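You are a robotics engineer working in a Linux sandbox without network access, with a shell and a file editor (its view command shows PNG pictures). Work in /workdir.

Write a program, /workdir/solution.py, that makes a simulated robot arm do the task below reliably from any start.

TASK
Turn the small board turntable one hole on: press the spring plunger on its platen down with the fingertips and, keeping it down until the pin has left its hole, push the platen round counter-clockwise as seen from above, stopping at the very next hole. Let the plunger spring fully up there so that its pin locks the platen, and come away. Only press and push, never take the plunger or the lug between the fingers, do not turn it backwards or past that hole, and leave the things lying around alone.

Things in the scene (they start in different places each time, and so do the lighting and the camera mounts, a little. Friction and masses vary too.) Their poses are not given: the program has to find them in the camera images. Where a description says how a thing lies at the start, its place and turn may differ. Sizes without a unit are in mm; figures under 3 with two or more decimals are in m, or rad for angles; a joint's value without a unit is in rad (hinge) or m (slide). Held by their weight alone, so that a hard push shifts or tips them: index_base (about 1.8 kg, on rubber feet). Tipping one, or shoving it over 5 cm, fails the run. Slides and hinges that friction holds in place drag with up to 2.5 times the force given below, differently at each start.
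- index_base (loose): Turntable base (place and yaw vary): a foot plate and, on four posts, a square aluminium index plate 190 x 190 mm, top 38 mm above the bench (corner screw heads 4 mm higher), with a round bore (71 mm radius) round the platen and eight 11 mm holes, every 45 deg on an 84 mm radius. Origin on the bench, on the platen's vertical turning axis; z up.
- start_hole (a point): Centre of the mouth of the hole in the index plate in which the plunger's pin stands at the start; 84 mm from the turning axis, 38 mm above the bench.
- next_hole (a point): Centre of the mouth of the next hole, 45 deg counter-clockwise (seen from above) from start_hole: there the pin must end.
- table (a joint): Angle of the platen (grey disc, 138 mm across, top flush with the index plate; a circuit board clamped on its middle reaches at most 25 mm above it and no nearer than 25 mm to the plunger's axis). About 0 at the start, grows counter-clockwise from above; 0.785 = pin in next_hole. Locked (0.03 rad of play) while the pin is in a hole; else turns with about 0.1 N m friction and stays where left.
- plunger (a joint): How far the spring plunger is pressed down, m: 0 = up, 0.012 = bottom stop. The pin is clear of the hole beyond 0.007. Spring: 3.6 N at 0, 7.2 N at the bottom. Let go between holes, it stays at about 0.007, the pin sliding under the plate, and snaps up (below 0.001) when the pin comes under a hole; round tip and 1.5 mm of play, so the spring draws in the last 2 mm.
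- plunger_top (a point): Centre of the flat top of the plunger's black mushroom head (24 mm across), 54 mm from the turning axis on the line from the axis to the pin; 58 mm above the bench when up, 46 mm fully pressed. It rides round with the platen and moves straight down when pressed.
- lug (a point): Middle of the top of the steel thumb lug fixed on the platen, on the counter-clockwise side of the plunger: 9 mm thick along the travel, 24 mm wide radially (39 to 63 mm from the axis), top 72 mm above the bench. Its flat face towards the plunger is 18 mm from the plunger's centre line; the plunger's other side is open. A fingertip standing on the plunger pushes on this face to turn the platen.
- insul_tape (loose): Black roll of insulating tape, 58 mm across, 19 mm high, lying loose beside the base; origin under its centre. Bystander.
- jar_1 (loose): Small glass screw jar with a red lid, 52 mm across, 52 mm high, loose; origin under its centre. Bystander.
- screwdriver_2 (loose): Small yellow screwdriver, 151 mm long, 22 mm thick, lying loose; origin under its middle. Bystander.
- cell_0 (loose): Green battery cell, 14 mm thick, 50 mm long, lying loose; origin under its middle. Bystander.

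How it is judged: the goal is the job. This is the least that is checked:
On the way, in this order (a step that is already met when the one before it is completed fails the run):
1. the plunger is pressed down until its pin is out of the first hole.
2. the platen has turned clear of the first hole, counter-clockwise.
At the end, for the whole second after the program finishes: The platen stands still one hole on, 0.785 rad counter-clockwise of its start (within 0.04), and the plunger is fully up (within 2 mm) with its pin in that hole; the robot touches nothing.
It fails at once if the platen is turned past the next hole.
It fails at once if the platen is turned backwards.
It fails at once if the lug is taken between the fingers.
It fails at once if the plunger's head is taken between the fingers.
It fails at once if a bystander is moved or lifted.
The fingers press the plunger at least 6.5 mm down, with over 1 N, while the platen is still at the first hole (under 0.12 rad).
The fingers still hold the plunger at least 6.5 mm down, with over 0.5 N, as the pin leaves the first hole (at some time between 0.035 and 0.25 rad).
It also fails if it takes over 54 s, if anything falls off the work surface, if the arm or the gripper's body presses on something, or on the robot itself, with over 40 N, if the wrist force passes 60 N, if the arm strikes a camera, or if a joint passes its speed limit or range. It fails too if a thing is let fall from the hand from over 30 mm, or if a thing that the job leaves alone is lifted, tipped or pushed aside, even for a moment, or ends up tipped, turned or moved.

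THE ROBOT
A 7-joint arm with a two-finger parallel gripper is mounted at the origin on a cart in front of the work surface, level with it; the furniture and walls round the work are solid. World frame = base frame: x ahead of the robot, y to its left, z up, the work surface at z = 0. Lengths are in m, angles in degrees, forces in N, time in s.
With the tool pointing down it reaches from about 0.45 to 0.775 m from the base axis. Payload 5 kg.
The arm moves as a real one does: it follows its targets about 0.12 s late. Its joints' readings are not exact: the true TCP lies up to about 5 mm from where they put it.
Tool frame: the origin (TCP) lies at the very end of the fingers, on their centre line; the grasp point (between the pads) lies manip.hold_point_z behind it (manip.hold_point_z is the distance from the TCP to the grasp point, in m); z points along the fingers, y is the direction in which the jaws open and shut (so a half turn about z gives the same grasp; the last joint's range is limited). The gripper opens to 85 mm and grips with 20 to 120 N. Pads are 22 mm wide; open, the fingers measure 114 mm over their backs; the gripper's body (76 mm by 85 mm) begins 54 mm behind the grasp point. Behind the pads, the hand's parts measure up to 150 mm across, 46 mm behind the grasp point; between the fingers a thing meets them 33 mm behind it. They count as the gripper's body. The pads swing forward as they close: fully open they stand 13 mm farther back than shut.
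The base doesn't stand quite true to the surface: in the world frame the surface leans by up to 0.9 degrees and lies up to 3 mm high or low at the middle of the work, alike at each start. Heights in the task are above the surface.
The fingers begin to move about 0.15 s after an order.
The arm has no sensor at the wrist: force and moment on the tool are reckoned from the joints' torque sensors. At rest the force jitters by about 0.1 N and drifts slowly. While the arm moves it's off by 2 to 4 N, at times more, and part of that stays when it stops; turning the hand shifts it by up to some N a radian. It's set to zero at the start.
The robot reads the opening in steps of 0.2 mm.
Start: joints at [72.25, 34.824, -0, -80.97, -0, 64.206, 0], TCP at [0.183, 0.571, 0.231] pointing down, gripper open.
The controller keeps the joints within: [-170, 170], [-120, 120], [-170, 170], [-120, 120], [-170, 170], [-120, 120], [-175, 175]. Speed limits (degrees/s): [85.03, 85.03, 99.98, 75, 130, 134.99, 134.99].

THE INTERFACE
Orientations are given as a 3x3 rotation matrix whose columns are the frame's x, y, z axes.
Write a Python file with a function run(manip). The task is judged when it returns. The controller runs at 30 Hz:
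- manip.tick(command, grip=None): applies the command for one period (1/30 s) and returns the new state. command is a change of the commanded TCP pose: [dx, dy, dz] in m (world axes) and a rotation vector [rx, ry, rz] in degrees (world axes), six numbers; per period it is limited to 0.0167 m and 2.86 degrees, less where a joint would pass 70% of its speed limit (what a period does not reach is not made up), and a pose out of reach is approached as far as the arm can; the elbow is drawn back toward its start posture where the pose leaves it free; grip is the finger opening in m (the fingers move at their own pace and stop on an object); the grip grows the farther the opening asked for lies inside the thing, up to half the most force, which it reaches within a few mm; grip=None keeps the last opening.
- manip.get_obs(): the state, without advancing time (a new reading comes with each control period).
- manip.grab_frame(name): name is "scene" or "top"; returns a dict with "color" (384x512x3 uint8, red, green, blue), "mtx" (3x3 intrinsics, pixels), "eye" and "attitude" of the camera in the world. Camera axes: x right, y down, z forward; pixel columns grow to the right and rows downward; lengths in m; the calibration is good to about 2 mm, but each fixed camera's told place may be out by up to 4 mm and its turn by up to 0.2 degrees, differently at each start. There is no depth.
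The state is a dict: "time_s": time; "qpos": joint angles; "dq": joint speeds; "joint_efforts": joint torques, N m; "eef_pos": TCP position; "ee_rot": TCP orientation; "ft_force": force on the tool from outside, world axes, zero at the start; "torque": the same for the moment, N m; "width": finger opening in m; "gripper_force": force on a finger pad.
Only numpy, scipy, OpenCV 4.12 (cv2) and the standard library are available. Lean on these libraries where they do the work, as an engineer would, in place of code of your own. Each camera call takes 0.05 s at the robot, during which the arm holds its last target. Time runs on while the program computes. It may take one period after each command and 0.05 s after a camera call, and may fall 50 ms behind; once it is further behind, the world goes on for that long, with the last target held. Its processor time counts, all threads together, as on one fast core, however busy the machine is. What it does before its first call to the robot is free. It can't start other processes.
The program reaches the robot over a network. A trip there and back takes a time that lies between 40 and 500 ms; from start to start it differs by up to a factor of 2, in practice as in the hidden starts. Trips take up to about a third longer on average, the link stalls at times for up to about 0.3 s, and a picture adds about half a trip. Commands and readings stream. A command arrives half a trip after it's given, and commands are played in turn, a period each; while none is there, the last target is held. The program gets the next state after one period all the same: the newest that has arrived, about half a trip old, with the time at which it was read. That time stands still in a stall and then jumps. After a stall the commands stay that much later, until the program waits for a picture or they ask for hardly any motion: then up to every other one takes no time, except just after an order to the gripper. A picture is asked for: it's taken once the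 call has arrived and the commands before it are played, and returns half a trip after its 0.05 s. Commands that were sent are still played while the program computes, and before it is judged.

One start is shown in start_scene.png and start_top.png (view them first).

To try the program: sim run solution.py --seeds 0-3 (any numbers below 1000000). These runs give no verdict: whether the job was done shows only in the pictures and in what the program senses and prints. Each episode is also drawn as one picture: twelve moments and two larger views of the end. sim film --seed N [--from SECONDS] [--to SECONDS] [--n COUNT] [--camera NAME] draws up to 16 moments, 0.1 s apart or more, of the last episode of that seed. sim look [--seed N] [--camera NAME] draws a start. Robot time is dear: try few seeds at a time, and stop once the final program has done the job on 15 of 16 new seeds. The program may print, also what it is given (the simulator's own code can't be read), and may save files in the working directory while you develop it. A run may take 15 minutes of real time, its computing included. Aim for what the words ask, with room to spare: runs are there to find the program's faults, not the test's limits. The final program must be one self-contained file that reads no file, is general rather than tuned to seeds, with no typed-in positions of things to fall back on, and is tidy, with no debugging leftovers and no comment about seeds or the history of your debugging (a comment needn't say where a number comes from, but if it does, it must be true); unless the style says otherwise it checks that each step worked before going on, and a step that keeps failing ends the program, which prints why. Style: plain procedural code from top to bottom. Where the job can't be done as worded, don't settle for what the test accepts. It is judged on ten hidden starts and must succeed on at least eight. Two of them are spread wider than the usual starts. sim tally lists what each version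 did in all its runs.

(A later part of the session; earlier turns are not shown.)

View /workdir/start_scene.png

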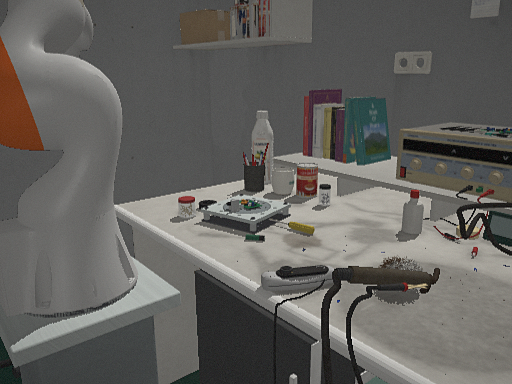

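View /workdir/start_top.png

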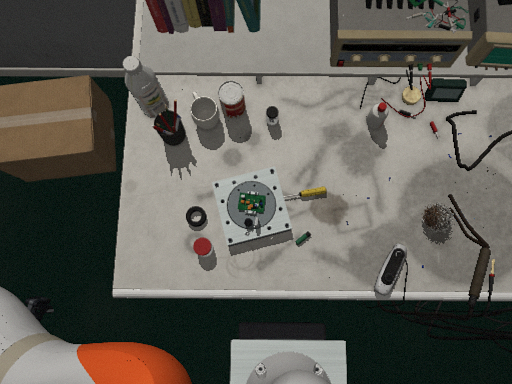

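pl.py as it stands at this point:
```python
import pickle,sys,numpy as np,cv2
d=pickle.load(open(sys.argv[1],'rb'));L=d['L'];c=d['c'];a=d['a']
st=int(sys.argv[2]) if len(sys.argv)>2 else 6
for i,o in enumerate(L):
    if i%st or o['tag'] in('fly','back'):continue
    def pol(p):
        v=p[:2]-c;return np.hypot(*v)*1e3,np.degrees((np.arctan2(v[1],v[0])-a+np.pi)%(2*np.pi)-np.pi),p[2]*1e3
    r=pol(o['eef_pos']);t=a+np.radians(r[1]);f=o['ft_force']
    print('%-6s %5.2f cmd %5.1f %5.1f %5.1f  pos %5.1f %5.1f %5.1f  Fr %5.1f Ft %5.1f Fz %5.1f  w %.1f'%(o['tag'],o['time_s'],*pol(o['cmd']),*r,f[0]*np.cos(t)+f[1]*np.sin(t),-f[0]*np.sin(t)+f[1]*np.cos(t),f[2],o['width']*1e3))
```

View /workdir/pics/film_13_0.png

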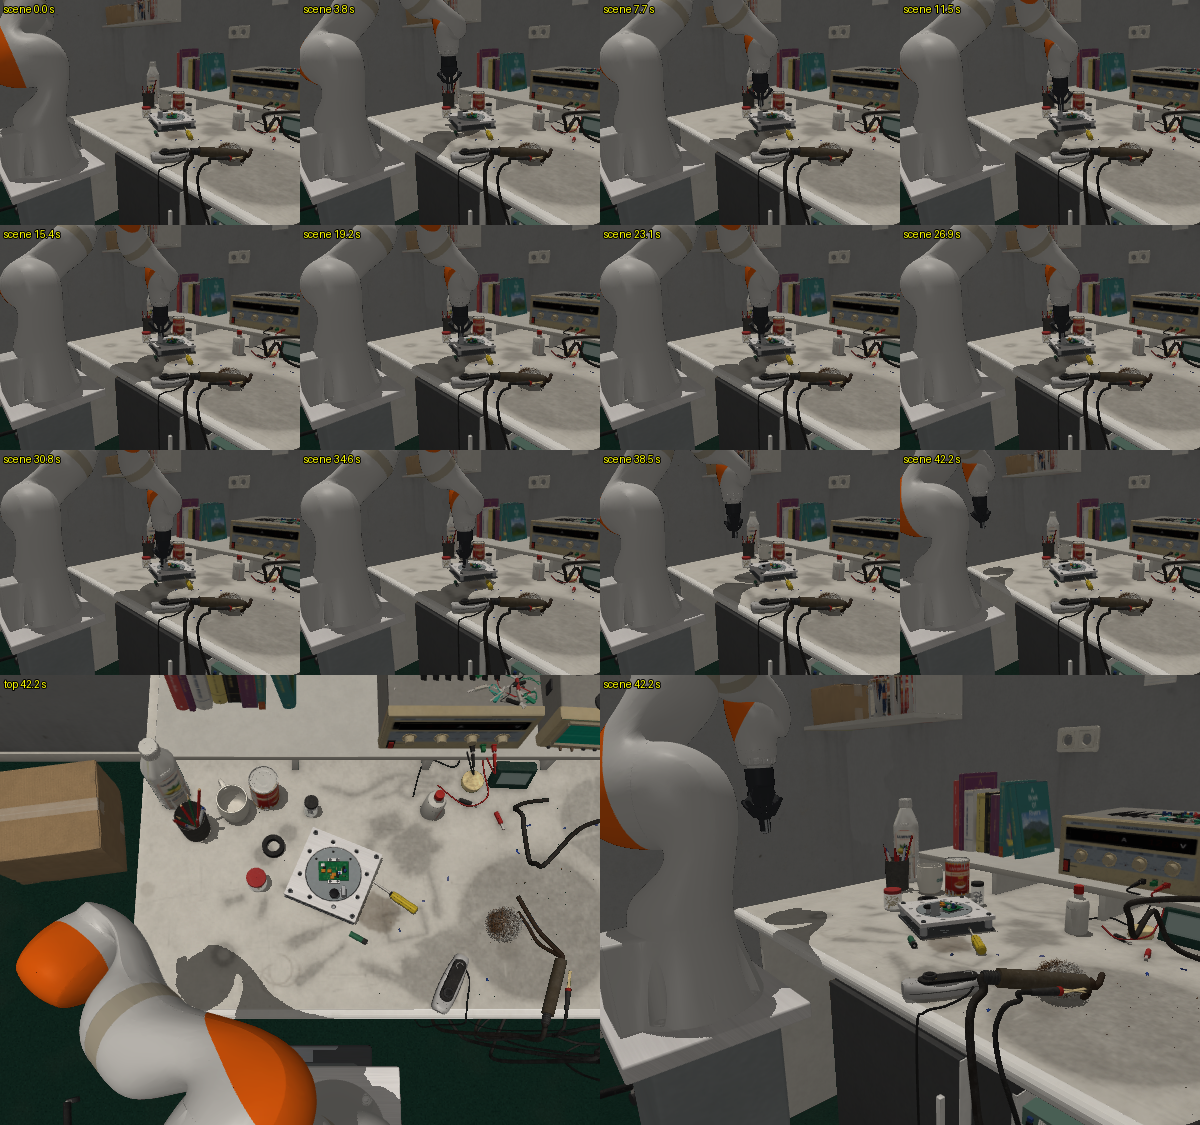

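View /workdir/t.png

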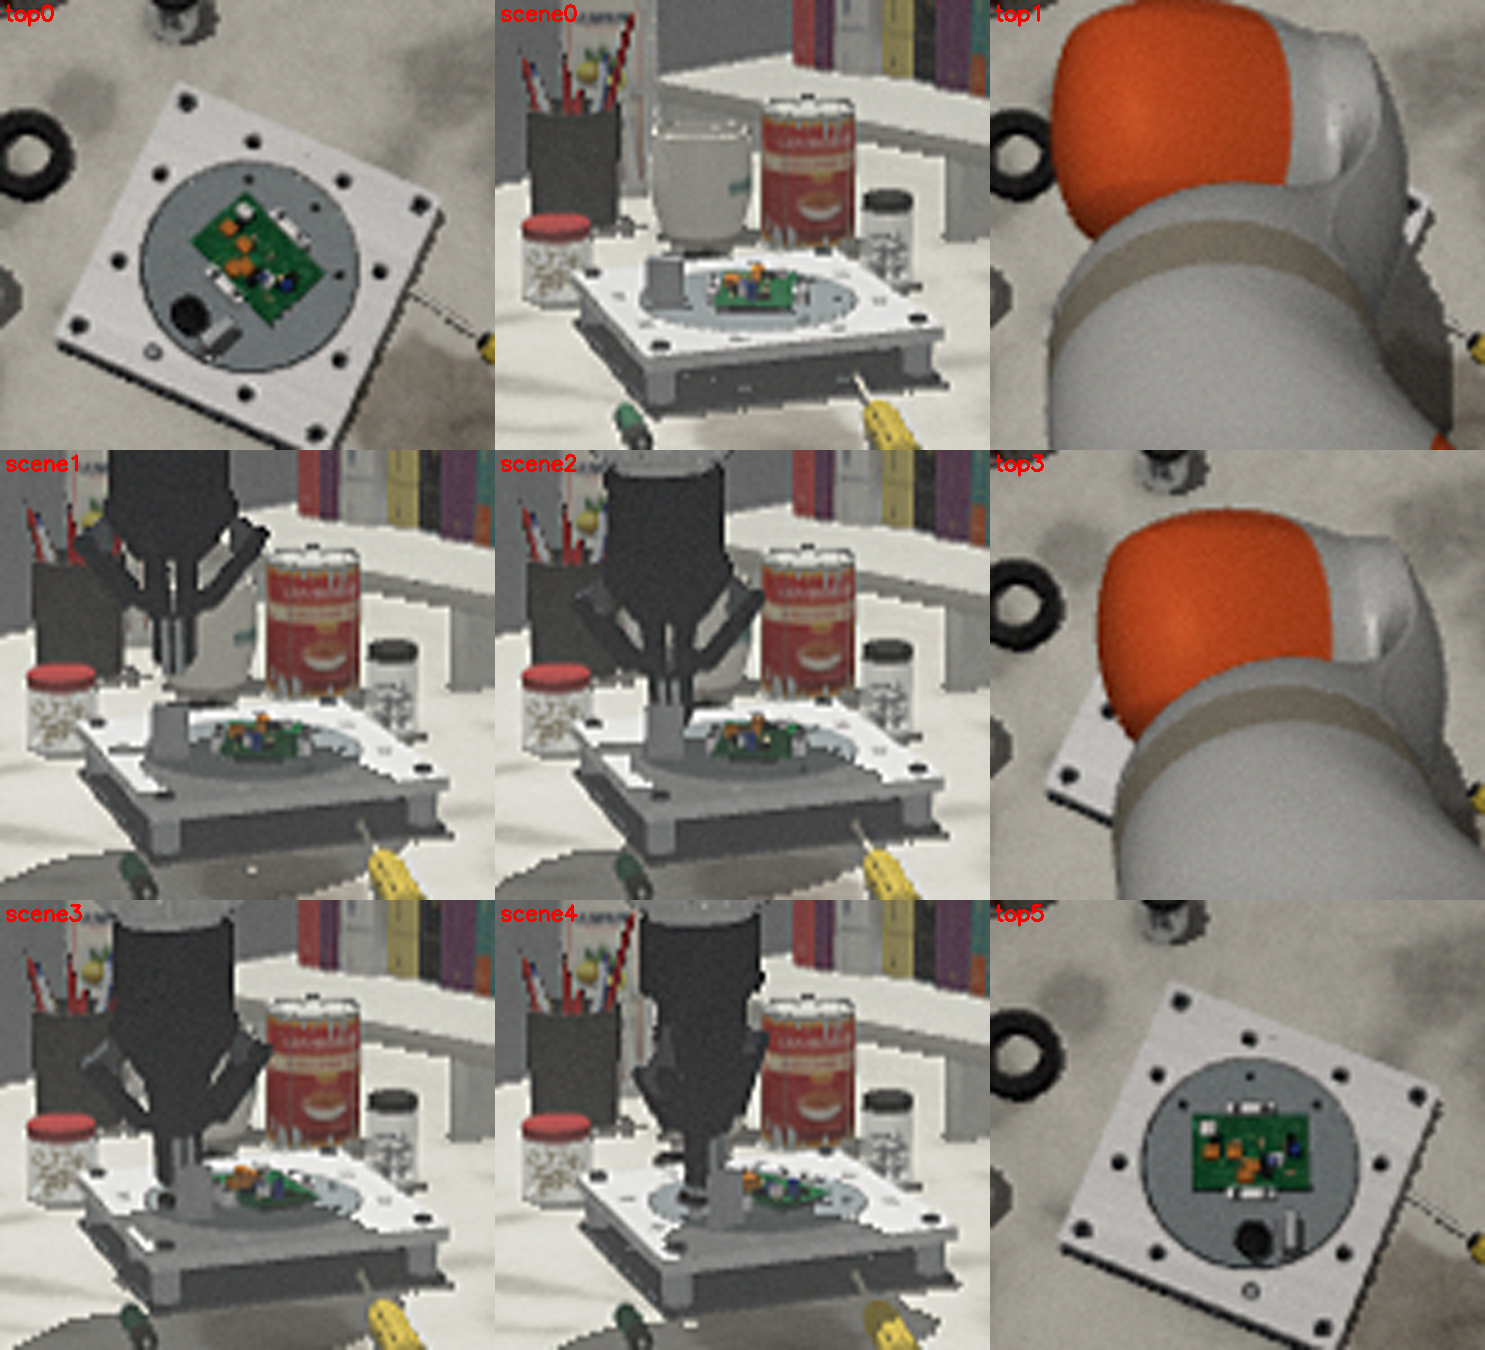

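```bash
cd /workdir; python3 pl.py log/e00.pkl 1 | awk '($2>30.2&&$2<31.1)||($2>12.1&&$2<12.8)||($2>14.3&&$2<14.9)'; python3 -c "import matplotlib; print(matplotlib.__version__)"; python3 - <<'E'
import pickle,numpy as np
L=pickle.load(open('log/e00.pkl','rb'))['L']
t=np.array([o['time_s'] for o in L]);d=np.diff(t);print(np.unique(d.round(3),return_counts=True))
E
```

```text
down   12.12 cmd  55.1  -3.1  57.4  pos  55.1  -3.1  58.9  Fr  -1.5 Ft  -1.2 Fz  -0.3  w 0.0
down   12.15 cmd  55.1  -3.1  57.2  pos  55.1  -3.1  58.7  Fr  -1.8 Ft  -1.3 Fz  -0.4  w 0.0
down   12.18 cmd  55.1  -3.1  57.0  pos  55.1  -3.2  58.6  Fr  -1.4 Ft  -1.1 Fz  -1.0  w 0.0
down   12.21 cmd  55.1  -3.1  56.8  pos  55.1  -3.1  58.4  Fr  -1.3 Ft  -1.1 Fz  -0.7  w 0.0
down   12.24 cmd  55.1  -3.1  56.6  pos  55.1  -3.1  58.2  Fr  -1.1 Ft  -1.1 Fz  -0.3  w 0.0
down   12.28 cmd  55.1  -3.1  56.4  pos  55.1  -3.1  57.9  Fr  -0.5 Ft  -0.7 Fz  -0.4  w 0.0
down   12.32 cmd  55.1  -3.1  56.2  pos  55.1  -3.1  57.8  Fr  -0.3 Ft  -1.1 Fz  -0.3  w 0.0
down   12.35 cmd  55.1  -3.1  56.0  pos  55.1  -3.1  57.5  Fr   0.1 Ft  -0.9 Fz   0.3  w 0.0
down   12.38 cmd  55.1  -3.1  55.8  pos  55.1  -3.1  57.3  Fr  -0.1 Ft  -0.4 Fz   0.5  w 0.0
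down   12.41 cmd  55.1  -3.1  55.6  pos  55.0  -3.1  57.2  Fr   0.0 Ft  -0.4 Fz  -0.2  w 0.0
down   12.44 cmd  55.1  -3.1  55.4  pos  55.1  -3.1  57.0  Fr   0.3 Ft  -0.7 Fz   2.9  w 0.0
down   12.48 cmd  55.1  -3.1  55.2  pos  55.0  -3.1  56.8  Fr  -0.2 Ft  -0.7 Fz   3.4  w 0.0
down   12.52 cmd  55.1  -3.1  55.0  pos  55.1  -3.2  56.6  Fr  -0.2 Ft  -0.8 Fz   3.1  w 0.0
down   12.53 cmd  55.1  -3.1  54.8  pos  55.0  -3.1  56.5  Fr   0.0 Ft  -0.9 Fz   3.2  w 0.0
down   12.57 cmd  55.1  -3.1  54.6  pos  55.0  -3.2  56.3  Fr   0.0 Ft  -0.9 Fz   3.4  w 0.0
down   12.61 cmd  55.1  -3.1  54.4  pos  55.1  -3.2  56.1  Fr  -0.1 Ft  -1.1 Fz   3.5  w 0.0
down   12.64 cmd  55.1  -3.1  54.2  pos  55.0  -3.1  55.9  Fr   0.2 Ft  -0.9 Fz   3.6  w 0.0
down   12.68 cmd  55.1  -3.1  54.0  pos  55.0  -3.1  55.6  Fr  -0.1 Ft  -0.6 Fz   3.4  w 0.0
down   12.72 cmd  55.1  -3.1  53.8  pos  55.0  -3.1  55.4  Fr   0.1 Ft  -1.0 Fz   3.5  w 0.0
down   12.74 cmd  55.1  -3.1  53.6  pos  55.0  -3.1  55.3  Fr   0.2 Ft  -1.1 Fz   3.8  w 0.0
down   12.78 cmd  55.1  -3.1  53.4  pos  55.1  -3.1  55.0  Fr   0.2 Ft  -1.7 Fz   3.9  w 0.0
down   14.32 cmd  55.1  -3.1  44.2  pos  55.0  -3.1  45.9  Fr   1.3 Ft   1.8 Fz   7.5  w 0.0
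down   14.34 cmd  55.1  -3.1  44.0  pos  55.0  -3.1  45.7  Fr   1.1 Ft   1.9 Fz   7.2  w 0.0
down   14.38 cmd  55.1  -3.1  43.8  pos  55.1  -3.1  45.5  Fr   0.9 Ft   1.9 Fz   7.5  w 0.0
down   14.40 cmd  55.1  -3.1  43.6  pos  55.0  -3.1  45.4  Fr   0.5 Ft   1.9 Fz   7.6  w 0.0
down   14.45 cmd  55.1  -3.1  43.4  pos  55.0  -3.1  45.1  Fr   0.5 Ft   2.0 Fz   7.6  w 0.0
down   14.47 cmd  55.1  -3.1  43.2  pos  55.0  -3.1  45.0  Fr   0.4 Ft   2.0 Fz   7.6  w 0.0
down   14.49 cmd  55.1  -3.1  43.0  pos  55.0  -3.1  44.8  Fr   0.7 Ft   2.3 Fz  12.5  w 0.0
down   14.54 cmd  55.1  -3.1  42.8  pos  55.0  -3.2  44.7  Fr   1.9 Ft   4.0 Fz  19.2  w 0.0
hold   14.58 cmd  55.1  -3.1  42.8  pos  55.0  -3.2  44.6  Fr   2.5 Ft   4.0 Fz  23.7  w 0.0
hold   14.61 cmd  55.1  -3.1  42.8  pos  55.0  -3.3  44.5  Fr   2.6 Ft   4.2 Fz  26.7  w 0.0
hold   14.63 cmd  55.1  -3.1  42.8  pos  55.0  -3.4  44.5  Fr   3.0 Ft   4.4 Fz  29.3  w 0.0
hold   14.68 cmd  55.1  -3.1  42.8  pos  54.9  -3.5  44.3  Fr   4.2 Ft   4.2 Fz  34.5  w 0.0
hold   14.72 cmd  55.1  -3.1  42.8  pos  54.9  -3.6  44.3  Fr   4.8 Ft   4.5 Fz  38.4  w 0.0
hold   14.75 cmd  55.1  -3.1  42.8  pos  54.8  -3.7  44.2  Fr   5.1 Ft   4.8 Fz  41.7  w 0.0
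hold   14.78 cmd  55.1  -3.1  42.8  pos  54.8  -3.8  44.1  Fr   5.5 Ft   4.6 Fz  43.9  w 0.0
hold   14.82 cmd  55.1  -3.1  42.8  pos  54.8  -3.8  44.1  Fr   5.5 Ft   4.8 Fz  44.7  w 0.0
hold   14.85 cmd  55.1  -3.1  42.8  pos  54.8  -3.9  44.1  Fr   5.6 Ft   4.9 Fz  45.2  w 0.0
hold   14.88 cmd  55.1  -3.1  42.8  pos  54.8  -3.9  44.1  Fr   5.5 Ft   4.9 Fz  45.3  w 0.0
push   30.36 cmd  55.1  47.9  53.1  pos  54.9  45.6  53.1  Fr  -1.9 Ft  -7.3 Fz  -3.9  w -0.0
push   30.38 cmd  55.1  48.0  53.1  pos  54.9  45.7  53.1  Fr  -2.0 Ft  -7.6 Fz  -4.1  w -0.0
push   30.42 cmd  55.1  48.1  53.1  pos  54.9  45.9  53.1  Fr  -2.3 Ft  -6.6 Fz  -3.6  w -0.0
push   30.46 cmd  55.1  48.3  53.1  pos  54.9  46.1  53.1  Fr  -2.7 Ft  -6.0 Fz  -3.6  w -0.0
push   30.49 cmd  55.1  48.4  53.1  pos  54.8  46.2  53.1  Fr  -2.9 Ft  -6.1 Fz  -3.3  w -0.0
push   30.52 cmd  55.1  48.5  53.1  pos  54.8  46.4  53.1  Fr  -2.6 Ft  -5.5 Fz  -3.4  w -0.0
push   30.54 cmd  55.1  48.7  53.1  pos  54.8  46.5  53.1  Fr  -2.4 Ft  -5.2 Fz  -3.3  w -0.0
push   30.59 cmd  55.1  48.8  53.1  pos  54.9  46.7  53.1  Fr  -1.6 Ft  -4.2 Fz  -1.7  w -0.0
push   30.62 cmd  55.1  49.0  53.1  pos  54.9  46.9  53.1  Fr  -1.0 Ft  -2.8 Fz  -0.7  w -0.0
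push   30.66 cmd  55.1  49.1  53.1  pos  55.0  47.2  53.1  Fr   2.1 Ft  -0.8 Fz   4.0  w -0.0
push   30.68 cmd  55.1  49.2  53.1  pos  55.0  47.3  53.1  Fr   1.1 Ft  -0.2 Fz   4.3  w -0.0
push   30.70 cmd  55.1  49.4  53.1  pos  55.0  47.5  53.1  Fr   0.9 Ft  -1.8 Fz   4.4  w -0.0
push   30.76 cmd  55.1  49.5  53.1  pos  55.0  47.7  53.2  Fr   1.9 Ft  -3.2 Fz   4.7  w -0.0
push   30.79 cmd  55.1  49.7  53.1  pos  54.9  47.8  53.2  Fr   1.4 Ft  -3.9 Fz   4.6  w -0.0
push   30.82 cmd  55.1  49.8  53.1  pos  55.0  47.9  53.2  Fr   1.4 Ft  -4.4 Fz   5.3  w -0.0
push   30.85 cmd  55.1  49.9  53.1  pos  55.0  47.9  53.2  Fr   1.1 Ft  -4.6 Fz   5.0  w -0.0
push   30.89 cmd  55.1  50.1  53.1  pos  54.9  48.1  53.2  Fr   1.9 Ft  -4.5 Fz   5.6  w -0.0
push   30.92 cmd  55.1  50.2  53.1  pos  54.9  48.1  53.2  Fr   2.0 Ft  -4.7 Fz   5.4  w -0.0
push   30.94 cmd  55.1  50.4  53.1  pos  55.0  48.2  53.2  Fr   2.3 Ft  -4.8 Fz   5.2  w -0.0
push   30.99 cmd  55.1  50.5  53.1  pos  54.9  48.4  53.2  Fr   1.8 Ft  -4.5 Fz   4.8  w -0.0
push   31.02 cmd  55.1  50.6  53.1  pos  54.9  48.5  53.2  Fr   1.4 Ft  -4.4 Fz   4.7  w -0.0
push   31.05 cmd  55.1  50.8  53.1  pos  54.9  48.7  53.2  Fr   1.5 Ft  -4.3 Fz   4.3  w -0.0
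push   31.08 cmd  55.1  50.9  53.1  pos  54.9  48.8  53.2  Fr   1.9 Ft  -4.6 Fz   4.4  w -0.0
(array([0.   , 0.008, 0.017, 0.025, 0.033, 0.042, 0.05 , 0.058, 0.075,
       0.092, 0.1  , 0.117, 0.125, 0.192, 0.208, 0.233, 0.258, 0.275,
       0.417, 0.758, 0.817, 0.975]), array([ 45,  17,  53, 227, 485, 174,  74,  16,   1,   2,   1,   1,   1,
         1,   2,   1,   1,   1,   1,   1,   1,   1]))
Traceback (most recent call last):
  File "<string>", line 1, in <module>
    import matplotlib; print(matplotlib.__version__)
    ^^^^^^^^^^^^^^^^^
ModuleNotFoundError: No module named 'matplotlib'
```

```bash
cd /workdir; cat > solution.py <<'E'
"""Turn the board turntable one hole on, counter-clockwise.

The top camera finds the index plate and the plunger. The shut fingertips feel
for the plunger's top, press it and carry the platen most of the way round.
They then rise a little and push the lug until the plunger snaps up against
them at the next hole. The arm withdraws and the camera checks the pin.

The arm is stiff and the base slides easily, so contacts are recognised by the
sudden step that the plunger's spring makes in the vertical force.
"""
import cv2
import numpy as np
from scipy.spatial.transform import Rotation

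# The turntable (m, rad).
PITCH = np.pi / 4
PLATE_Z = 0.038
HOLE_RADIUS = 0.084
SCREW_RADIUS = 0.117
SCREW_Z = 0.042
PLUNGER_RADIUS = 0.054
PLUNGER_Z = 0.058
PLUNGER_STROKE = 0.012

# The fingertips' path. Angles are about the platen's axis, from the start hole.
PATH_RADIUS = 0.055
LANDING = np.radians(-5)        # a little off the plunger's middle, away from the lug
CARRY_END = np.radians(27)      # pin well out of the first hole, well short of the next
SNAP_FROM = np.radians(33)
PUSH_END = np.radians(61)
TRAVEL_Z = 0.16
HOVER_Z = 0.082
PRESS_DEPTH = 0.010             # pin clear of its hole, plunger off its bottom stop
PUSH_DEPTH = 0.0025             # touches the plunger only once its pin is in a hole

# Speeds (m/s) and forces (N).
FEEL_SPEED = 0.006
PRESS_SPEED = 0.004
CARRY_SPEED = 0.010
PUSH_SPEED = 0.003
TOUCH_STEP = 2.2
SNAP_STEP = 3.0
HARD_FORCE = 12.0

# The arm.
PERIOD = 1 / 30
MIN_WRIST_RADIUS = 0.425
WRIST_TO_TIP = 0.30
LAST_TRY_TIME = 31.0


def unit(angle):
    return np.stack([np.cos(angle), np.sin(angle)], axis=-1)


def wrap(angle, period=2 * np.pi):
    return (angle + period / 2) % period - period / 2


# ---------------------------------------------------------------- seeing

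def take_picture(manip):
    """The top camera's frame, with the mean brightness of two exposures added."""
    frames = [manip.grab_frame("top") for _ in range(2)]
    grey = np.mean([frame["color"] for frame in frames], axis=(0, 3))
    return dict(frames[0], grey=grey.astype(np.float32))


def plan_view(frame, centre, half, step, z):
    """Brightness and world xy of a square grid on the level plane at height z."""
    count = int(round(half / step))
    offsets = np.arange(-count, count + 1) * step
    x, y = np.meshgrid(centre[0] + offsets, centre[1] + offsets, indexing="ij")
    points = np.dstack([x, y, np.full_like(x, z)])
    rays = (points - frame["eye"]) @ frame["attitude"] @ frame["mtx"].T
    pixels = (rays[..., :2] / rays[..., 2:]).astype(np.float32)
    view = cv2.remap(frame["grey"], pixels, None, cv2.INTER_LINEAR, borderMode=cv2.BORDER_REPLICATE)
    return view, points[..., :2]


def disc_brightness(frame, point, radius, z):
    view, xy = plan_view(frame, point, radius, radius / 6, z)
    return view[np.linalg.norm(xy - point, axis=2) <= radius].mean()


def plate_marks(yaw):
    """The eight holes and four corner screws, relative to the axis, with a hole at yaw."""
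    holes = HOLE_RADIUS * unit(yaw + PITCH * np.arange(8))
    screws = SCREW_RADIUS * unit(yaw + PITCH * (0.5 + 2 * np.arange(4)))
    return np.vstack([holes, screws])


def search_plate(frame):
    """Rough axis and yaw of the best match to the plate's marks within the arm's reach."""
    step, margin = 0.002, 60
    view, xy = plan_view(frame, (0.6, 0.0), 0.5, step, PLATE_Z)
    view = cv2.GaussianBlur(view, (0, 0), 0.8)
    kernel = cv2.getStructuringElement(cv2.MORPH_ELLIPSE, (11, 11))
    ground = cv2.morphologyEx(view, cv2.MORPH_CLOSE, kernel)
    spots = np.clip((ground - view) / (ground + 20) - 0.1, 0, 0.35)
    size = len(spots) - 2 * margin
    matches = []
    for yaw in np.radians(np.arange(0, 90, 1.5)):
        between_holes = plate_marks(yaw + PITCH / 2)[:8]
        score = np.zeros((size, size), np.float32)
        for points, weight in ((plate_marks(yaw), 1), (between_holes, -1)):
            for i, j in np.rint(points / step).astype(int) + margin:
                score += weight * spots[i:i + size, j:j + size]
        _, best, _, (j, i) = cv2.minMaxLoc(score)
        matches.append((best, xy[i + margin, j + margin], yaw))
    return max(matches, key=lambda match: match[0])[1:]


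def find_plate(frame):
    """The axis and the direction of one hole, fitted to the marks; None if they do not fit."""
    centre, yaw = search_plate(frame)
    window = 0.009
    for _ in range(2):
        marks = plate_marks(yaw)
        seen = []
        for point, z in zip(centre + marks, [PLATE_Z] * 8 + [SCREW_Z] * 4):
            view, xy = plan_view(frame, point, window, 0.0005, z)
            dark = np.maximum(0.8 * np.percentile(view, 75) - view, 1e-6)
            dark *= np.linalg.norm(xy - point, axis=2) < window
            seen.append(np.tensordot(dark, xy, 2) / dark.sum())
        fit, inliers = cv2.estimateAffinePartial2D(marks, np.array(seen), ransacReprojThreshold=0.002)
        if fit is None or inliers.sum() < 9:
            return None
        centre = fit[:, 2]
        yaw += np.arctan2(fit[1, 0], fit[0, 0])
    return centre, yaw


def find_turntable(manip):
    """The axis, the plunger's direction, the hole nearest to it and whether the pin shows there."""
    for _ in range(3):
        frame = take_picture(manip)
        plate = find_plate(frame)
        if plate is None:
            continue
        centre, yaw = plate
        angles = np.radians(np.arange(360))
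        ring = np.array([disc_brightness(frame, centre + PLUNGER_RADIUS * unit(angle), 0.012, PLUNGER_Z)
                         for angle in angles])
        if ring.min() > 0.7 * np.median(ring):
            continue
        plunger = angles[ring.argmin()]
        hole = plunger + wrap(yaw - plunger, PITCH)
        mouths = [disc_brightness(frame, centre + mark, 0.002, PLATE_Z) for mark in plate_marks(hole)[:8]]
        empty = np.median(mouths[1:])
        pin_shows = mouths[0] - empty > 0.4 * (np.median(ring) - empty)
        return {"centre": centre, "plunger": plunger, "hole": hole,
                "locked": pin_shows and abs(plunger - hole) < 0.12}
    return None


# ---------------------------------------------------------------- moving

def hand_rotation(heading, lean):
    """Fingers down with their x axis along heading, then leant by the rotation vector lean."""
    return Rotation.from_rotvec(lean) * Rotation.from_euler("xz", [np.pi, heading])


def command(arm, position, heading, lean):
    """Send one period's target, fingers shut. Returns whether a new reading came back."""
    rotation = hand_rotation(heading, lean)
    turn = (rotation * arm["rotation"].inv()).as_rotvec(degrees=True)
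    state = arm["manip"].tick(np.r_[position - arm["position"], turn], grip=0.0)
    fresh = state["time_s"] > arm["state"]["time_s"]
    arm.update(position=position, heading=heading, lean=lean, rotation=rotation, state=state)
    return fresh


def hold(arm):
    return command(arm, arm["position"], arm["heading"], arm["lean"])


def creep(arm, position, heading):
    """Take one small step, then stand until a new reading is in: never feel ahead blind."""
    fresh = command(arm, position, heading, arm["lean"])
    while not fresh:
        fresh = hold(arm)
    return arm["state"]


def settle(arm):
    """Wait until the arm has reached its target. Returns whether it did."""
    for _ in range(45):
        hold(arm)
        if np.linalg.norm(arm["state"]["eef_pos"] - arm["position"]) < 0.0006:
            return True
    return False


def move(arm, position, heading=None, lean=None, speed=0.25):
    """A smooth move that swings round the robot's base rather than cutting in towards it."""
    heading = arm["heading"] if heading is None else heading
    lean = arm["lean"] if lean is None else lean
    start, end = (np.r_[np.hypot(p[0], p[1]), np.arctan2(p[1], p[0]), p[2], h, tilt]
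                  for p, h, tilt in ((arm["position"], arm["heading"], arm["lean"]), (position, heading, lean)))
    duration = max(0.5, np.linalg.norm(position - arm["position"]) / speed,
                   abs(heading - arm["heading"]) / np.radians(45))
    for phase in np.linspace(0, np.pi, int(duration / PERIOD) + 1)[1:]:
        pose = start + (end - start) * (1 - np.cos(phase)) / 2
        command(arm, np.r_[pose[0] * unit(pose[1]), pose[2]], pose[3], pose[4:])


def move_to_height(arm, z, speed):
    move(arm, np.r_[arm["position"][:2], z], speed=speed)


def plan_path(table, start_hole):
    """The fingertips' circle, and a hand attitude that keeps the joints in range all along it."""
    centre = table["centre"]
    bearing = np.arctan2(centre[1], centre[0])
    easy_heading = bearing + np.radians(5)
    heading = easy_heading + wrap(start_hole + np.pi / 2 - easy_heading, np.pi)
    arc = centre + PATH_RADIUS * unit(start_hole + np.linspace(LANDING, PUSH_END, 20))
    lean = max(0.0, MIN_WRIST_RADIUS - np.linalg.norm(arc, axis=1).min()) / WRIST_TO_TIP
    return {"centre": centre, "hole": start_hole, "heading": heading,
            "lean": lean * np.r_[unit(bearing + np.pi / 2), 0]}


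def path_pose(path, angle, z):
    """Position and heading at an angle from the start hole; the pads' edges face the lug."""
    return np.r_[path["centre"] + PATH_RADIUS * unit(path["hole"] + angle), z], path["heading"] + angle


def resistance(path, angle, force):
    """The part of a force on the fingers that opposes their travel round the axis."""
    return -force[:2] @ unit(path["hole"] + angle + np.pi / 2)


# ---------------------------------------------------------------- the steps

def approach(arm, path, angle):
    """Bring the fingertips over the path, just above the lug's height."""
    move(arm, *path_pose(path, angle, TRAVEL_Z), lean=path["lean"])
    move_to_height(arm, HOVER_Z, 0.08)
    if not settle(arm):
        arm.update(position=arm["state"]["eef_pos"], rotation=Rotation.from_matrix(arm["state"]["ee_rot"]))
        move(arm, *path_pose(path, angle, HOVER_Z), speed=0.03)
        if not settle(arm):
            return "the arm does not reach the place above the plunger"
    return None


def press(arm):
    """Feel down to the plunger and press it. Returns the height of its top, or None and why."""
    heights, forces = [], []
    top, strongest, free = None, TOUCH_STEP, arm["state"]["ft_force"][2]
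    floor = PLUNGER_Z - 0.014
    while arm["position"][2] > floor:
        speed = FEEL_SPEED if top is None else PRESS_SPEED
        state = creep(arm, arm["position"] - [0, 0, speed * PERIOD], arm["heading"])
        height, force = state["eef_pos"][2], state["ft_force"][2]
        heights.append(height)
        forces.append(force)
        if force - free > HARD_FORCE:
            command(arm, np.r_[arm["position"][:2], height + PLUNGER_STROKE - PRESS_DEPTH],
                    arm["heading"], arm["lean"])
            if top is not None and top - height > PLUNGER_STROKE / 2:
                return height + PLUNGER_STROKE, None
            return None, "the fingertips met something rigid instead of the plunger"
        if len(forces) < 20:
            continue
        step = np.median(forces[-3:]) - np.median(forces[-7:-4])
        if step > strongest:
            top, strongest, free = heights[-4], step, np.median(forces[-20:-4])
            floor = top - PRESS_DEPTH
    if top is None:
        return None, "the fingertips did not find the plunger"
    if np.median(forces[-8:]) - free < TOUCH_STEP:
        return None, "the plunger's spring is not felt under the fingertips"
    return top, None


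def carry(arm, path, angle, free_force):
    """Take the platen round with the plunger held down. Returns why not, if it will not go."""
    z = arm["position"][2]
    while angle < CARRY_END:
        angle += CARRY_SPEED * PERIOD / PATH_RADIUS
        state = creep(arm, *path_pose(path, angle, z))
        if resistance(path, angle, state["ft_force"] - free_force) > HARD_FORCE:
            return "the platen does not turn with the plunger pressed"
    return None


def push(arm, path, angle):
    """Push the lug until the plunger snaps up. Returns what ended the push."""
    z = arm["position"][2]
    free_force = arm["state"]["ft_force"]
    loads = []
    while angle < PUSH_END:
        angle += PUSH_SPEED * PERIOD / PATH_RADIUS
        force = creep(arm, *path_pose(path, angle, z))["ft_force"] - free_force
        loads.append([force[2], resistance(path, angle, force)])
        if loads[-1][1] > HARD_FORCE:
            return "the platen stopped"
        if angle > SNAP_FROM and len(loads) > 8:
            # Meeting the lug adds resistance; the snap lifts the fingers and adds none.
            lift, drag = np.median(loads[-3:], axis=0) - np.median(loads[-8:-5], axis=0)
            if lift > SNAP_STEP and drag < lift / 2:
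                return f"the plunger snapped up with the hand at {np.degrees(angle):.0f} deg"
    return "the path ended"


def withdraw(arm, home):
    """Straight up, so as not to drag the platen, and out of the camera's view."""
    move_to_height(arm, HOVER_Z, 0.035)
    move_to_height(arm, TRAVEL_Z, 0.12)
    move(arm, home, speed=0.3)
    settle(arm)


def run(manip):
    state = manip.get_obs()
    home, axes = state["eef_pos"], state["ee_rot"]
    arm = {"manip": manip, "state": state, "position": home, "rotation": Rotation.from_matrix(axes),
           "heading": np.arctan2(axes[1, 0], axes[0, 0]), "lean": np.zeros(3)}

    first = table = find_turntable(manip)
    if table is None:
        print("Stopped: the turntable is not to be seen.")
        return
    start_hole, turned = table["hole"], 0.0
    landing, top = LANDING, None

    while arm["state"]["time_s"] < LAST_TRY_TIME:
        path = plan_path(table, start_hole)
        between_holes = top is not None and turned > 0.15
        angle = landing + (turned if between_holes else 0.0)
        fault = approach(arm, path, angle)

        # At the first hole: press the plunger and carry the platen clear.
        if not fault and not between_holes:
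            free_force = arm["state"]["ft_force"]
            top, fault = press(arm)
            if fault:
                # Stopping high means the lug was in the way; finding nothing, too far from it.
                landing += np.radians(-7 if arm["position"][2] > PLUNGER_Z else 5)
            else:
                settle(arm)
                print(f"Pressed the plunger; its top is at z = {top * 1000:.1f} mm.")
                fault = carry(arm, path, angle, free_force)
                angle = CARRY_END

        # Between the holes: let the pin ride under the plate and push on to the next one.
        if not fault:
            settle(arm)
            move_to_height(arm, top - PUSH_DEPTH, 0.012)
            settle(arm)
            print(f"Pushed the lug until {push(arm, path, angle)}.")
        else:
            print(f"This try failed: {fault}.")

        # Come away and look at the result.
        withdraw(arm, home)
        table = find_turntable(manip)
        if table is None:
            print("Stopped: the turntable is no longer to be seen.")
            return
        start_hole += wrap(table["hole"] - start_hole, PITCH)
        turned = wrap(table["plunger"] - start_hole)
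        shift = np.linalg.norm(table["centre"] - first["centre"])
        print(f"The platen has turned {np.degrees(turned):.0f} deg; the base has moved {shift * 1000:.1f} mm.")
        if table["locked"] and round(turned / PITCH) == 1:
            print("Done: the pin stands in the next hole.")
            return
        if not -0.12 < turned < PITCH + 0.12:
            print("Stopped: the platen is not between the first hole and the next.")
            return
    print("Stopped: the pin is not in the next hole and there is no time for another try.")
E
cat > wrap.py <<'E'

import pickle, os
_run = run
class _P:
    def __init__(s,m): s.m=m; s.L=[]; s.F={}; s.p=m.get_obs()['eef_pos'].copy()
    def get_obs(s): return s.m.get_obs()
    def grab_frame(s,n):
        f=s.m.grab_frame(n); s.F['%s%d'%(n,len(s.F))]=f; return f
    def tick(s,c,grip=None):
        o=s.m.tick(c,grip=grip); s.p=s.p+c[:3]
        s.L.append(dict(o,cmd=s.p,tag=s.tag)); return o
    tag='fly'
_I={}
def _tag(n,t):
    g=globals()[n]
    def w(arm,*a):
        arm['manip'].tag=t
        if n=='approach': _I.setdefault('c',a[0]['centre']); _I.setdefault('a',a[0]['hole'])
        r=g(arm,*a); arm['manip'].tag='-'; return r
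    globals()[n]=w
for n,t in (('approach','fly'),('press','press'),('carry','carry'),('push','push'),('withdraw','back')): _tag(n,t)
def run(m):
    p=_P(m); _run(p); fn='log/e%02d.pkl'%len(os.listdir('log')); print(fn)
    pickle.dump(dict(L=p.L,F=p.F,**_I),open(fn,'wb'))
E
cat > t2.py <<'E'
import solution as s,pickle,glob,time,numpy as np
class M:
    def __init__(q,f):q.f=f;q.i=0
    def grab_frame(q,n):q.i+=1;return q.f[q.i%3]
for fn in sorted(glob.glob('data/c*.pkl')):
    t=time.process_time();r=s.find_turntable(M(pickle.load(open(fn,'rb'))['top']));print(r['centre'],np.degrees([r['plunger'],r['hole']]),r['locked'],round(time.process_time()-t,2))
print(s.hand_rotation(0.3,np.zeros(3)).as_matrix().round(3))
E
python3 t2.py; cat solution.py wrap.py > dev.py; sim run dev.py --seeds 1-3
```

```text
[0.57792836 0.06102254] [181.        180.5354074] True 0.13
[0.61882872 0.00121178] [133.         132.38667446] True 0.13
[ 0.62027531 -0.06333178] [138.         136.37452536] True 0.13
[0.53043795 0.02957405] [161.         161.87378994] True 0.12
[0.48908761 0.12407573] [146.         146.19012906] True 0.11
[0.51266219 0.02233162] [137.         135.60898336] True 0.11
[0.57386459 0.04954326] [152.        151.0204252] True 0.11
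[0.57383383 0.2002491 ] [145.         143.38909438] True 0.11
[ 0.65439823 -0.00870414] [171.         171.62420771] True 0.12
[5.03529047e-01 4.84084090e-04] [174.        172.2383002] True 0.13
[ 0.55429427 -0.01159945] [139.         139.32592201] True 0.13
[ 0.5306245  -0.01634928] [135.         133.20226038] True 0.12
[[ 0.955  0.296  0.   ]
 [ 0.296 -0.955 -0.   ]
 [-0.     0.    -1.   ]]
seed 1: ran (29.95 s, 0.07 s of it while the program computed)
  peaks (forces smoothed over 0.04 s; joint_speed as a share of its limit): {'wrist_N': 8.53, 'joint_speed': 0.56}
  printed:
    Pressed the plunger; its top is at z = 57.6 mm.
    Pushed the lug until the plunger snapped up with the hand at 53 deg.
    The platen has turned 44 deg; the base has moved 0.1 mm.
    Done: the pin stands in the next hole.
    log/e02.pkl
seed 2: ran (30.4 s, 0.12 s of it while the program computed)
  peaks (forces smoothed over 0.04 s; joint_speed as a share of its limit): {'wrist_N': 8.33, 'joint_speed': 0.55}
  printed:
    Pressed the plunger; its top is at z = 56.5 mm.
    Pushed the lug until the plunger snapped up with the hand at 49 deg.
    The platen has turned 46 deg; the base has moved 0.0 mm.
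    Done: the pin stands in the next hole.
    log/e03.pkl
seed 3: ran (28.75 s, 0.14 s of it while the program computed)
  peaks (forces smoothed over 0.04 s; joint_speed as a share of its limit): {'wrist_N': 8.01, 'joint_speed': 0.58}
  printed:
    Pressed the plunger; its top is at z = 57.7 mm.
    Pushed the lug until the plunger snapped up with the hand at 45 deg.
    The platen has turned 45 deg; the base has moved 0.0 mm.
    Done: the pin stands in the next hole.
    log/e01.pkl
seed 1 drawn, picture: /workdir/pics/film_16_1.png
seed 2 drawn, picture: /workdir/pics/film_16_2.png
seed 3 drawn, picture: /workdir/pics/film_16_3.png
3 run
```

```bash
cd /workdir; cat > an.py <<'E'
import pickle,sys,numpy as np
for fn in sys.argv[1:]:
    d=pickle.load(open(fn,'rb'));L=d['L'];c=d['c'];a=d['a']
    def fresh(tag):
        return [o for p,o in zip(L,L[1:]) if o['tag']==tag and o['time_s']>p['time_s']]
    P=fresh('press');f=np.array([o['ft_force'][2] for o in P]);z=np.array([o['eef_pos'][2] for o in P])
    st=np.array([np.median(f[i-2:i+1])-np.median(f[i-6:i-3]) if i>=19 else 0 for i in range(len(f))]);k=st.argmax()
    oth=np.delete(st,range(k-5,k+6)).max();free=np.median(f[k-19:k-3])
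    def ang(o): v=o['eef_pos'][:2]-c;return np.arctan2(v[1],v[0])
    def res(o): t=ang(o);return -(o['ft_force'][:2]@[-np.sin(t),np.cos(t)])
    C=fresh('carry');U=fresh('push')
    zc=np.array([o['eef_pos'][2] for o in C]);l=np.array([[o['ft_force'][2],res(o)] for o in U])
    s=np.array([np.median(l[i-2:i+1],0)-np.median(l[i-7:i-4],0) for i in range(8,len(l))])
    i0=L.index(U[-1]) if False else max(i for i,o in enumerate(L) if o['tag']=='push')
    A=L[i0:i0+25];fa=np.array([o['ft_force'][2] for o in A]);
    Q=np.array([o['qpos'] for o in L])
    print(fn,'touch %.1f noise %.1f pressed %.1f depth %.1f-%.1f | carry res %.1f | push res %.1f snap %.1f (full %.1f) drag %.1f noise %.1f over %.1fmm res after %.1f| t %.1f q4 %.0f q7 %.0f..%.0f'%(st[k],oth,np.median(f[-8:])-free,(z[k-3]-zc.max())*1e3,(z[k-3]-zc.min())*1e3,max(map(res,C))-res(P[0]),l[:,1].max()-l[0,1],*s[-1,:1],fa[:6].max()-np.median(l[-10:-6,0]),s[-1,1],s[:-5,0].max(),max((ang(o)-ang(U[-1])+np.pi)%(2*np.pi)-np.pi for o in A)*55,max(map(res,A))-l[0,1],L[-1]['time_s'],Q[:,3].min(),Q[:,6].min(),Q[:,6].max()))
E
python3 an.py log/e0[123].pkl; python3 pl.py log/e01.pkl 6 | awk '$2>10' | head -90; sim film --seed 3 --from 8 --to 26 --n 12
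```

View /workdir/pics/film_16_3.png

```text
log/e01.pkl touch 2.6 noise 1.1 pressed 5.6 depth 9.7-10.0 | carry res 3.8 | push res 7.2 snap 4.9 (full 5.3) drag -1.0 noise 1.1 over 1.1mm res after 4.2| t 26.8 q4 -109 q7 -114..0
log/e02.pkl touch 3.2 noise 1.1 pressed 4.9 depth 9.7-10.1 | carry res 4.8 | push res 2.8 snap 4.4 (full 4.4) drag -2.5 noise 1.6 over 0.7mm res after 3.0| t 28.0 q4 -100 q7 -140..-0
log/e03.pkl touch 3.7 noise 1.1 pressed 6.4 depth 9.7-10.1 | carry res 3.7 | push res 5.8 snap 5.5 (full 6.2) drag -2.1 noise 1.4 over 1.0mm res after 3.0| t 28.4 q4 -92 q7 -101..0
press  10.21 cmd  55.0  -5.0  48.4  pos  55.0  -5.0  49.3  Fr   1.9 Ft   1.0 Fz   5.3  w 0.0
press  10.40 cmd  55.0  -5.0  47.6  pos  55.0  -5.0  48.6  Fr   2.2 Ft   1.4 Fz   4.7  w 0.0
carry  10.61 cmd  55.0  -4.0  47.6  pos  55.0  -5.0  47.8  Fr   2.8 Ft   1.1 Fz   5.1  w 0.0
carry  10.80 cmd  55.0  -1.9  47.6  pos  55.0  -4.0  47.7  Fr   1.6 Ft  -0.7 Fz   5.1  w 0.0
carry  11.01 cmd  55.0   0.2  47.6  pos  54.9  -1.9  47.7  Fr   0.2 Ft  -1.8 Fz   4.3  w 0.0
carry  11.20 cmd  55.0   1.9  47.6  pos  54.8   0.0  47.7  Fr  -0.3 Ft  -2.0 Fz   4.3  w 0.0
carry  11.40 cmd  55.0   4.0  47.6  pos  54.8   1.6  47.8  Fr   0.2 Ft  -1.5 Fz   3.4  w -0.0
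carry  11.60 cmd  55.0   6.1  47.6  pos  54.7   3.7  47.8  Fr   0.1 Ft  -2.3 Fz   3.5  w -0.0
carry  11.81 cmd  55.0   8.2  47.6  pos  54.6   5.8  47.8  Fr  -0.9 Ft  -1.6 Fz   3.0  w -0.0
carry  12.01 cmd  55.0  10.3  47.6  pos  54.5   7.9  47.8  Fr  -2.2 Ft  -3.0 Fz   3.2  w -0.0
carry  12.21 cmd  55.0  12.4  47.6  pos  54.4  10.0  47.9  Fr  -2.7 Ft  -2.9 Fz   3.5  w -0.0
carry  12.40 cmd  55.0  14.4  47.6  pos  54.4  12.0  47.8  Fr  -3.5 Ft  -1.4 Fz   4.9  w -0.0
carry  12.61 cmd  55.0  16.5  47.6  pos  54.3  14.2  47.9  Fr  -4.2 Ft  -3.2 Fz   2.3  w -0.0
carry  12.80 cmd  55.0  18.6  47.6  pos  54.3  16.2  47.9  Fr  -2.4 Ft  -2.5 Fz   4.5  w -0.0
carry  12.99 cmd  55.0  20.7  47.6  pos  54.3  18.2  47.9  Fr  -3.9 Ft  -3.0 Fz   2.4  w -0.0
carry  13.21 cmd  55.0  22.8  47.6  pos  54.3  20.4  47.9  Fr  -4.4 Ft  -3.0 Fz   3.6  w -0.0
carry  13.41 cmd  55.0  24.9  47.6  pos  54.2  22.5  47.9  Fr  -4.5 Ft  -2.7 Fz   2.8  w -0.0
carry  13.60 cmd  55.0  26.9  47.6  pos  54.2  24.5  47.9  Fr  -5.4 Ft  -2.6 Fz   2.1  w -0.0
-      13.80 cmd  55.0  27.3  47.6  pos  54.2  26.6  47.9  Fr  -3.6 Ft  -3.0 Fz   5.3  w -0.0
-      14.00 cmd  55.0  27.3  47.6  pos  54.2  27.2  47.9  Fr  -4.4 Ft  -3.1 Fz   4.6  w -0.0
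-      14.21 cmd  55.0  27.3  47.6  pos  54.3  27.2  47.9  Fr  -4.3 Ft  -3.2 Fz   4.6  w -0.0
-      14.41 cmd  55.0  27.3  47.6  pos  54.3  27.2  47.9  Fr  -4.4 Ft  -3.1 Fz   4.4  w -0.0
-      14.61 cmd  55.0  27.3  47.6  pos  54.3  27.2  47.8  Fr  -4.3 Ft  -3.3 Fz   4.5  w -0.0
-      14.80 cmd  55.0  27.3  47.6  pos  54.2  27.2  47.9  Fr  -4.3 Ft  -3.2 Fz   4.4  w -0.0
-      14.93 cmd  55.0  27.3  47.6  pos  54.3  27.3  47.9  Fr  -4.3 Ft  -3.2 Fz   4.4  w -0.0
-      15.21 cmd  55.0  27.3  47.8  pos  54.2  27.2  47.9  Fr  -4.0 Ft  -3.1 Fz   4.6  w -0.0
-      15.40 cmd  55.0  27.3  50.5  pos  54.2  27.2  47.9  Fr  -4.1 Ft  -3.1 Fz   4.6  w -0.0
-      15.61 cmd  55.0  27.3  54.0  pos  54.3  27.2  48.2  Fr  -3.8 Ft  -3.2 Fz   4.6  w -0.0
-      15.79 cmd  55.0  27.3  55.2  pos  54.3  27.3  50.5  Fr  -5.8 Ft  -0.9 Fz   3.6  w -0.0
-      16.00 cmd  55.0  27.3  55.2  pos  55.0  27.3  53.8  Fr  -0.5 Ft   1.3 Fz  -1.6  w 0.0
push   16.21 cmd  55.0  27.4  55.2  pos  55.0  27.3  55.2  Fr   0.6 Ft   1.6 Fz  -2.6  w 0.0
push   16.41 cmd  55.0  28.0  55.2  pos  55.0  27.3  55.2  Fr   0.8 Ft   1.6 Fz  -2.4  w 0.0
push   16.60 cmd  55.0  28.7  55.2  pos  55.0  27.4  55.2  Fr   1.2 Ft   0.7 Fz  -3.4  w 0.0
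push   16.81 cmd  55.0  29.3  55.2  pos  55.0  28.1  55.2  Fr   2.5 Ft   1.2 Fz  -3.7  w 0.0
push   16.99 cmd  55.0  29.9  55.2  pos  55.0  28.6  55.2  Fr   1.9 Ft  -0.5 Fz  -2.7  w 0.0
push   17.19 cmd  55.0  30.5  55.2  pos  55.0  29.3  55.2  Fr   0.3 Ft  -1.1 Fz  -1.7  w 0.0
push   17.41 cmd  55.0  31.2  55.2  pos  55.0  29.9  55.2  Fr   1.2 Ft  -2.1 Fz  -1.1  w 0.0
push   17.59 cmd  55.0  31.8  55.2  pos  55.0  30.6  55.2  Fr   0.1 Ft  -1.4 Fz  -1.9  w 0.0
push   17.81 cmd  55.0  32.4  55.2  pos  55.0  31.2  55.2  Fr  -0.1 Ft  -1.3 Fz  -1.5  w 0.0
push   17.99 cmd  55.0  33.0  55.2  pos  55.0  31.7  55.2  Fr  -0.4 Ft  -1.6 Fz  -1.6  w 0.0
push   18.20 cmd  55.0  33.7  55.2  pos  55.0  32.4  55.2  Fr  -0.6 Ft   0.8 Fz  -1.3  w 0.0
push   18.41 cmd  55.0  34.3  55.2  pos  55.0  33.1  55.2  Fr  -1.0 Ft   1.8 Fz  -1.3  w 0.0
push   18.61 cmd  55.0  34.9  55.2  pos  55.0  33.7  55.2  Fr  -1.1 Ft   1.0 Fz  -1.9  w 0.0
push   18.80 cmd  55.0  35.5  55.2  pos  55.0  34.3  55.2  Fr  -0.9 Ft  -0.3 Fz  -2.5  w 0.0
push   19.01 cmd  55.0  36.2  55.2  pos  55.0  34.7  55.2  Fr   0.2 Ft  -3.2 Fz  -2.1  w 0.0
push   19.21 cmd  55.0  36.8  55.2  pos  55.0  35.3  55.2  Fr  -0.2 Ft  -3.2 Fz  -1.9  w -0.0
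push   19.40 cmd  55.0  37.4  55.2  pos  54.9  35.9  55.2  Fr   0.4 Ft  -2.8 Fz  -1.3  w -0.0
push   19.61 cmd  55.0  38.0  55.2  pos  54.9  36.6  55.3  Fr  -0.1 Ft  -2.9 Fz  -2.5  w -0.0
push   19.81 cmd  55.0  38.7  55.2  pos  54.8  37.2  55.3  Fr  -1.3 Ft  -3.8 Fz  -2.6  w -0.0
push   20.01 cmd  55.0  39.3  55.2  pos  54.8  37.8  55.2  Fr  -2.6 Ft  -5.3 Fz  -1.5  w -0.0
push   20.21 cmd  55.0  39.9  55.2  pos  54.8  38.4  55.2  Fr  -1.3 Ft  -4.7 Fz  -2.2  w -0.0
push   20.41 cmd  55.0  40.5  55.2  pos  54.8  39.0  55.2  Fr  -1.0 Ft  -5.7 Fz  -3.7  w -0.0
push   20.58 cmd  55.0  41.2  55.2  pos  54.8  39.6  55.2  Fr  -2.3 Ft  -5.2 Fz  -4.4  w -0.0
push   20.81 cmd  55.0  41.8  55.2  pos  54.7  40.3  55.2  Fr  -1.7 Ft  -4.9 Fz  -4.0  w -0.0
push   21.00 cmd  55.0  42.4  55.2  pos  54.7  40.9  55.3  Fr  -2.9 Ft  -4.8 Fz  -4.1  w -0.0
push   21.20 cmd  55.0  43.0  55.2  pos  54.7  41.5  55.3  Fr  -2.4 Ft  -4.8 Fz  -3.2  w -0.0
push   21.40 cmd  55.0  43.7  55.2  pos  54.7  42.2  55.2  Fr  -2.0 Ft  -2.9 Fz  -2.3  w -0.0
push   21.61 cmd  55.0  44.3  55.2  pos  54.9  43.0  55.2  Fr   0.1 Ft  -1.5 Fz  -1.8  w -0.0
push   21.81 cmd  55.0  44.9  55.2  pos  55.0  43.8  55.3  Fr   0.4 Ft  -1.2 Fz   3.2  w 0.0
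picture: /workdir/pics/part_0_3.png
```

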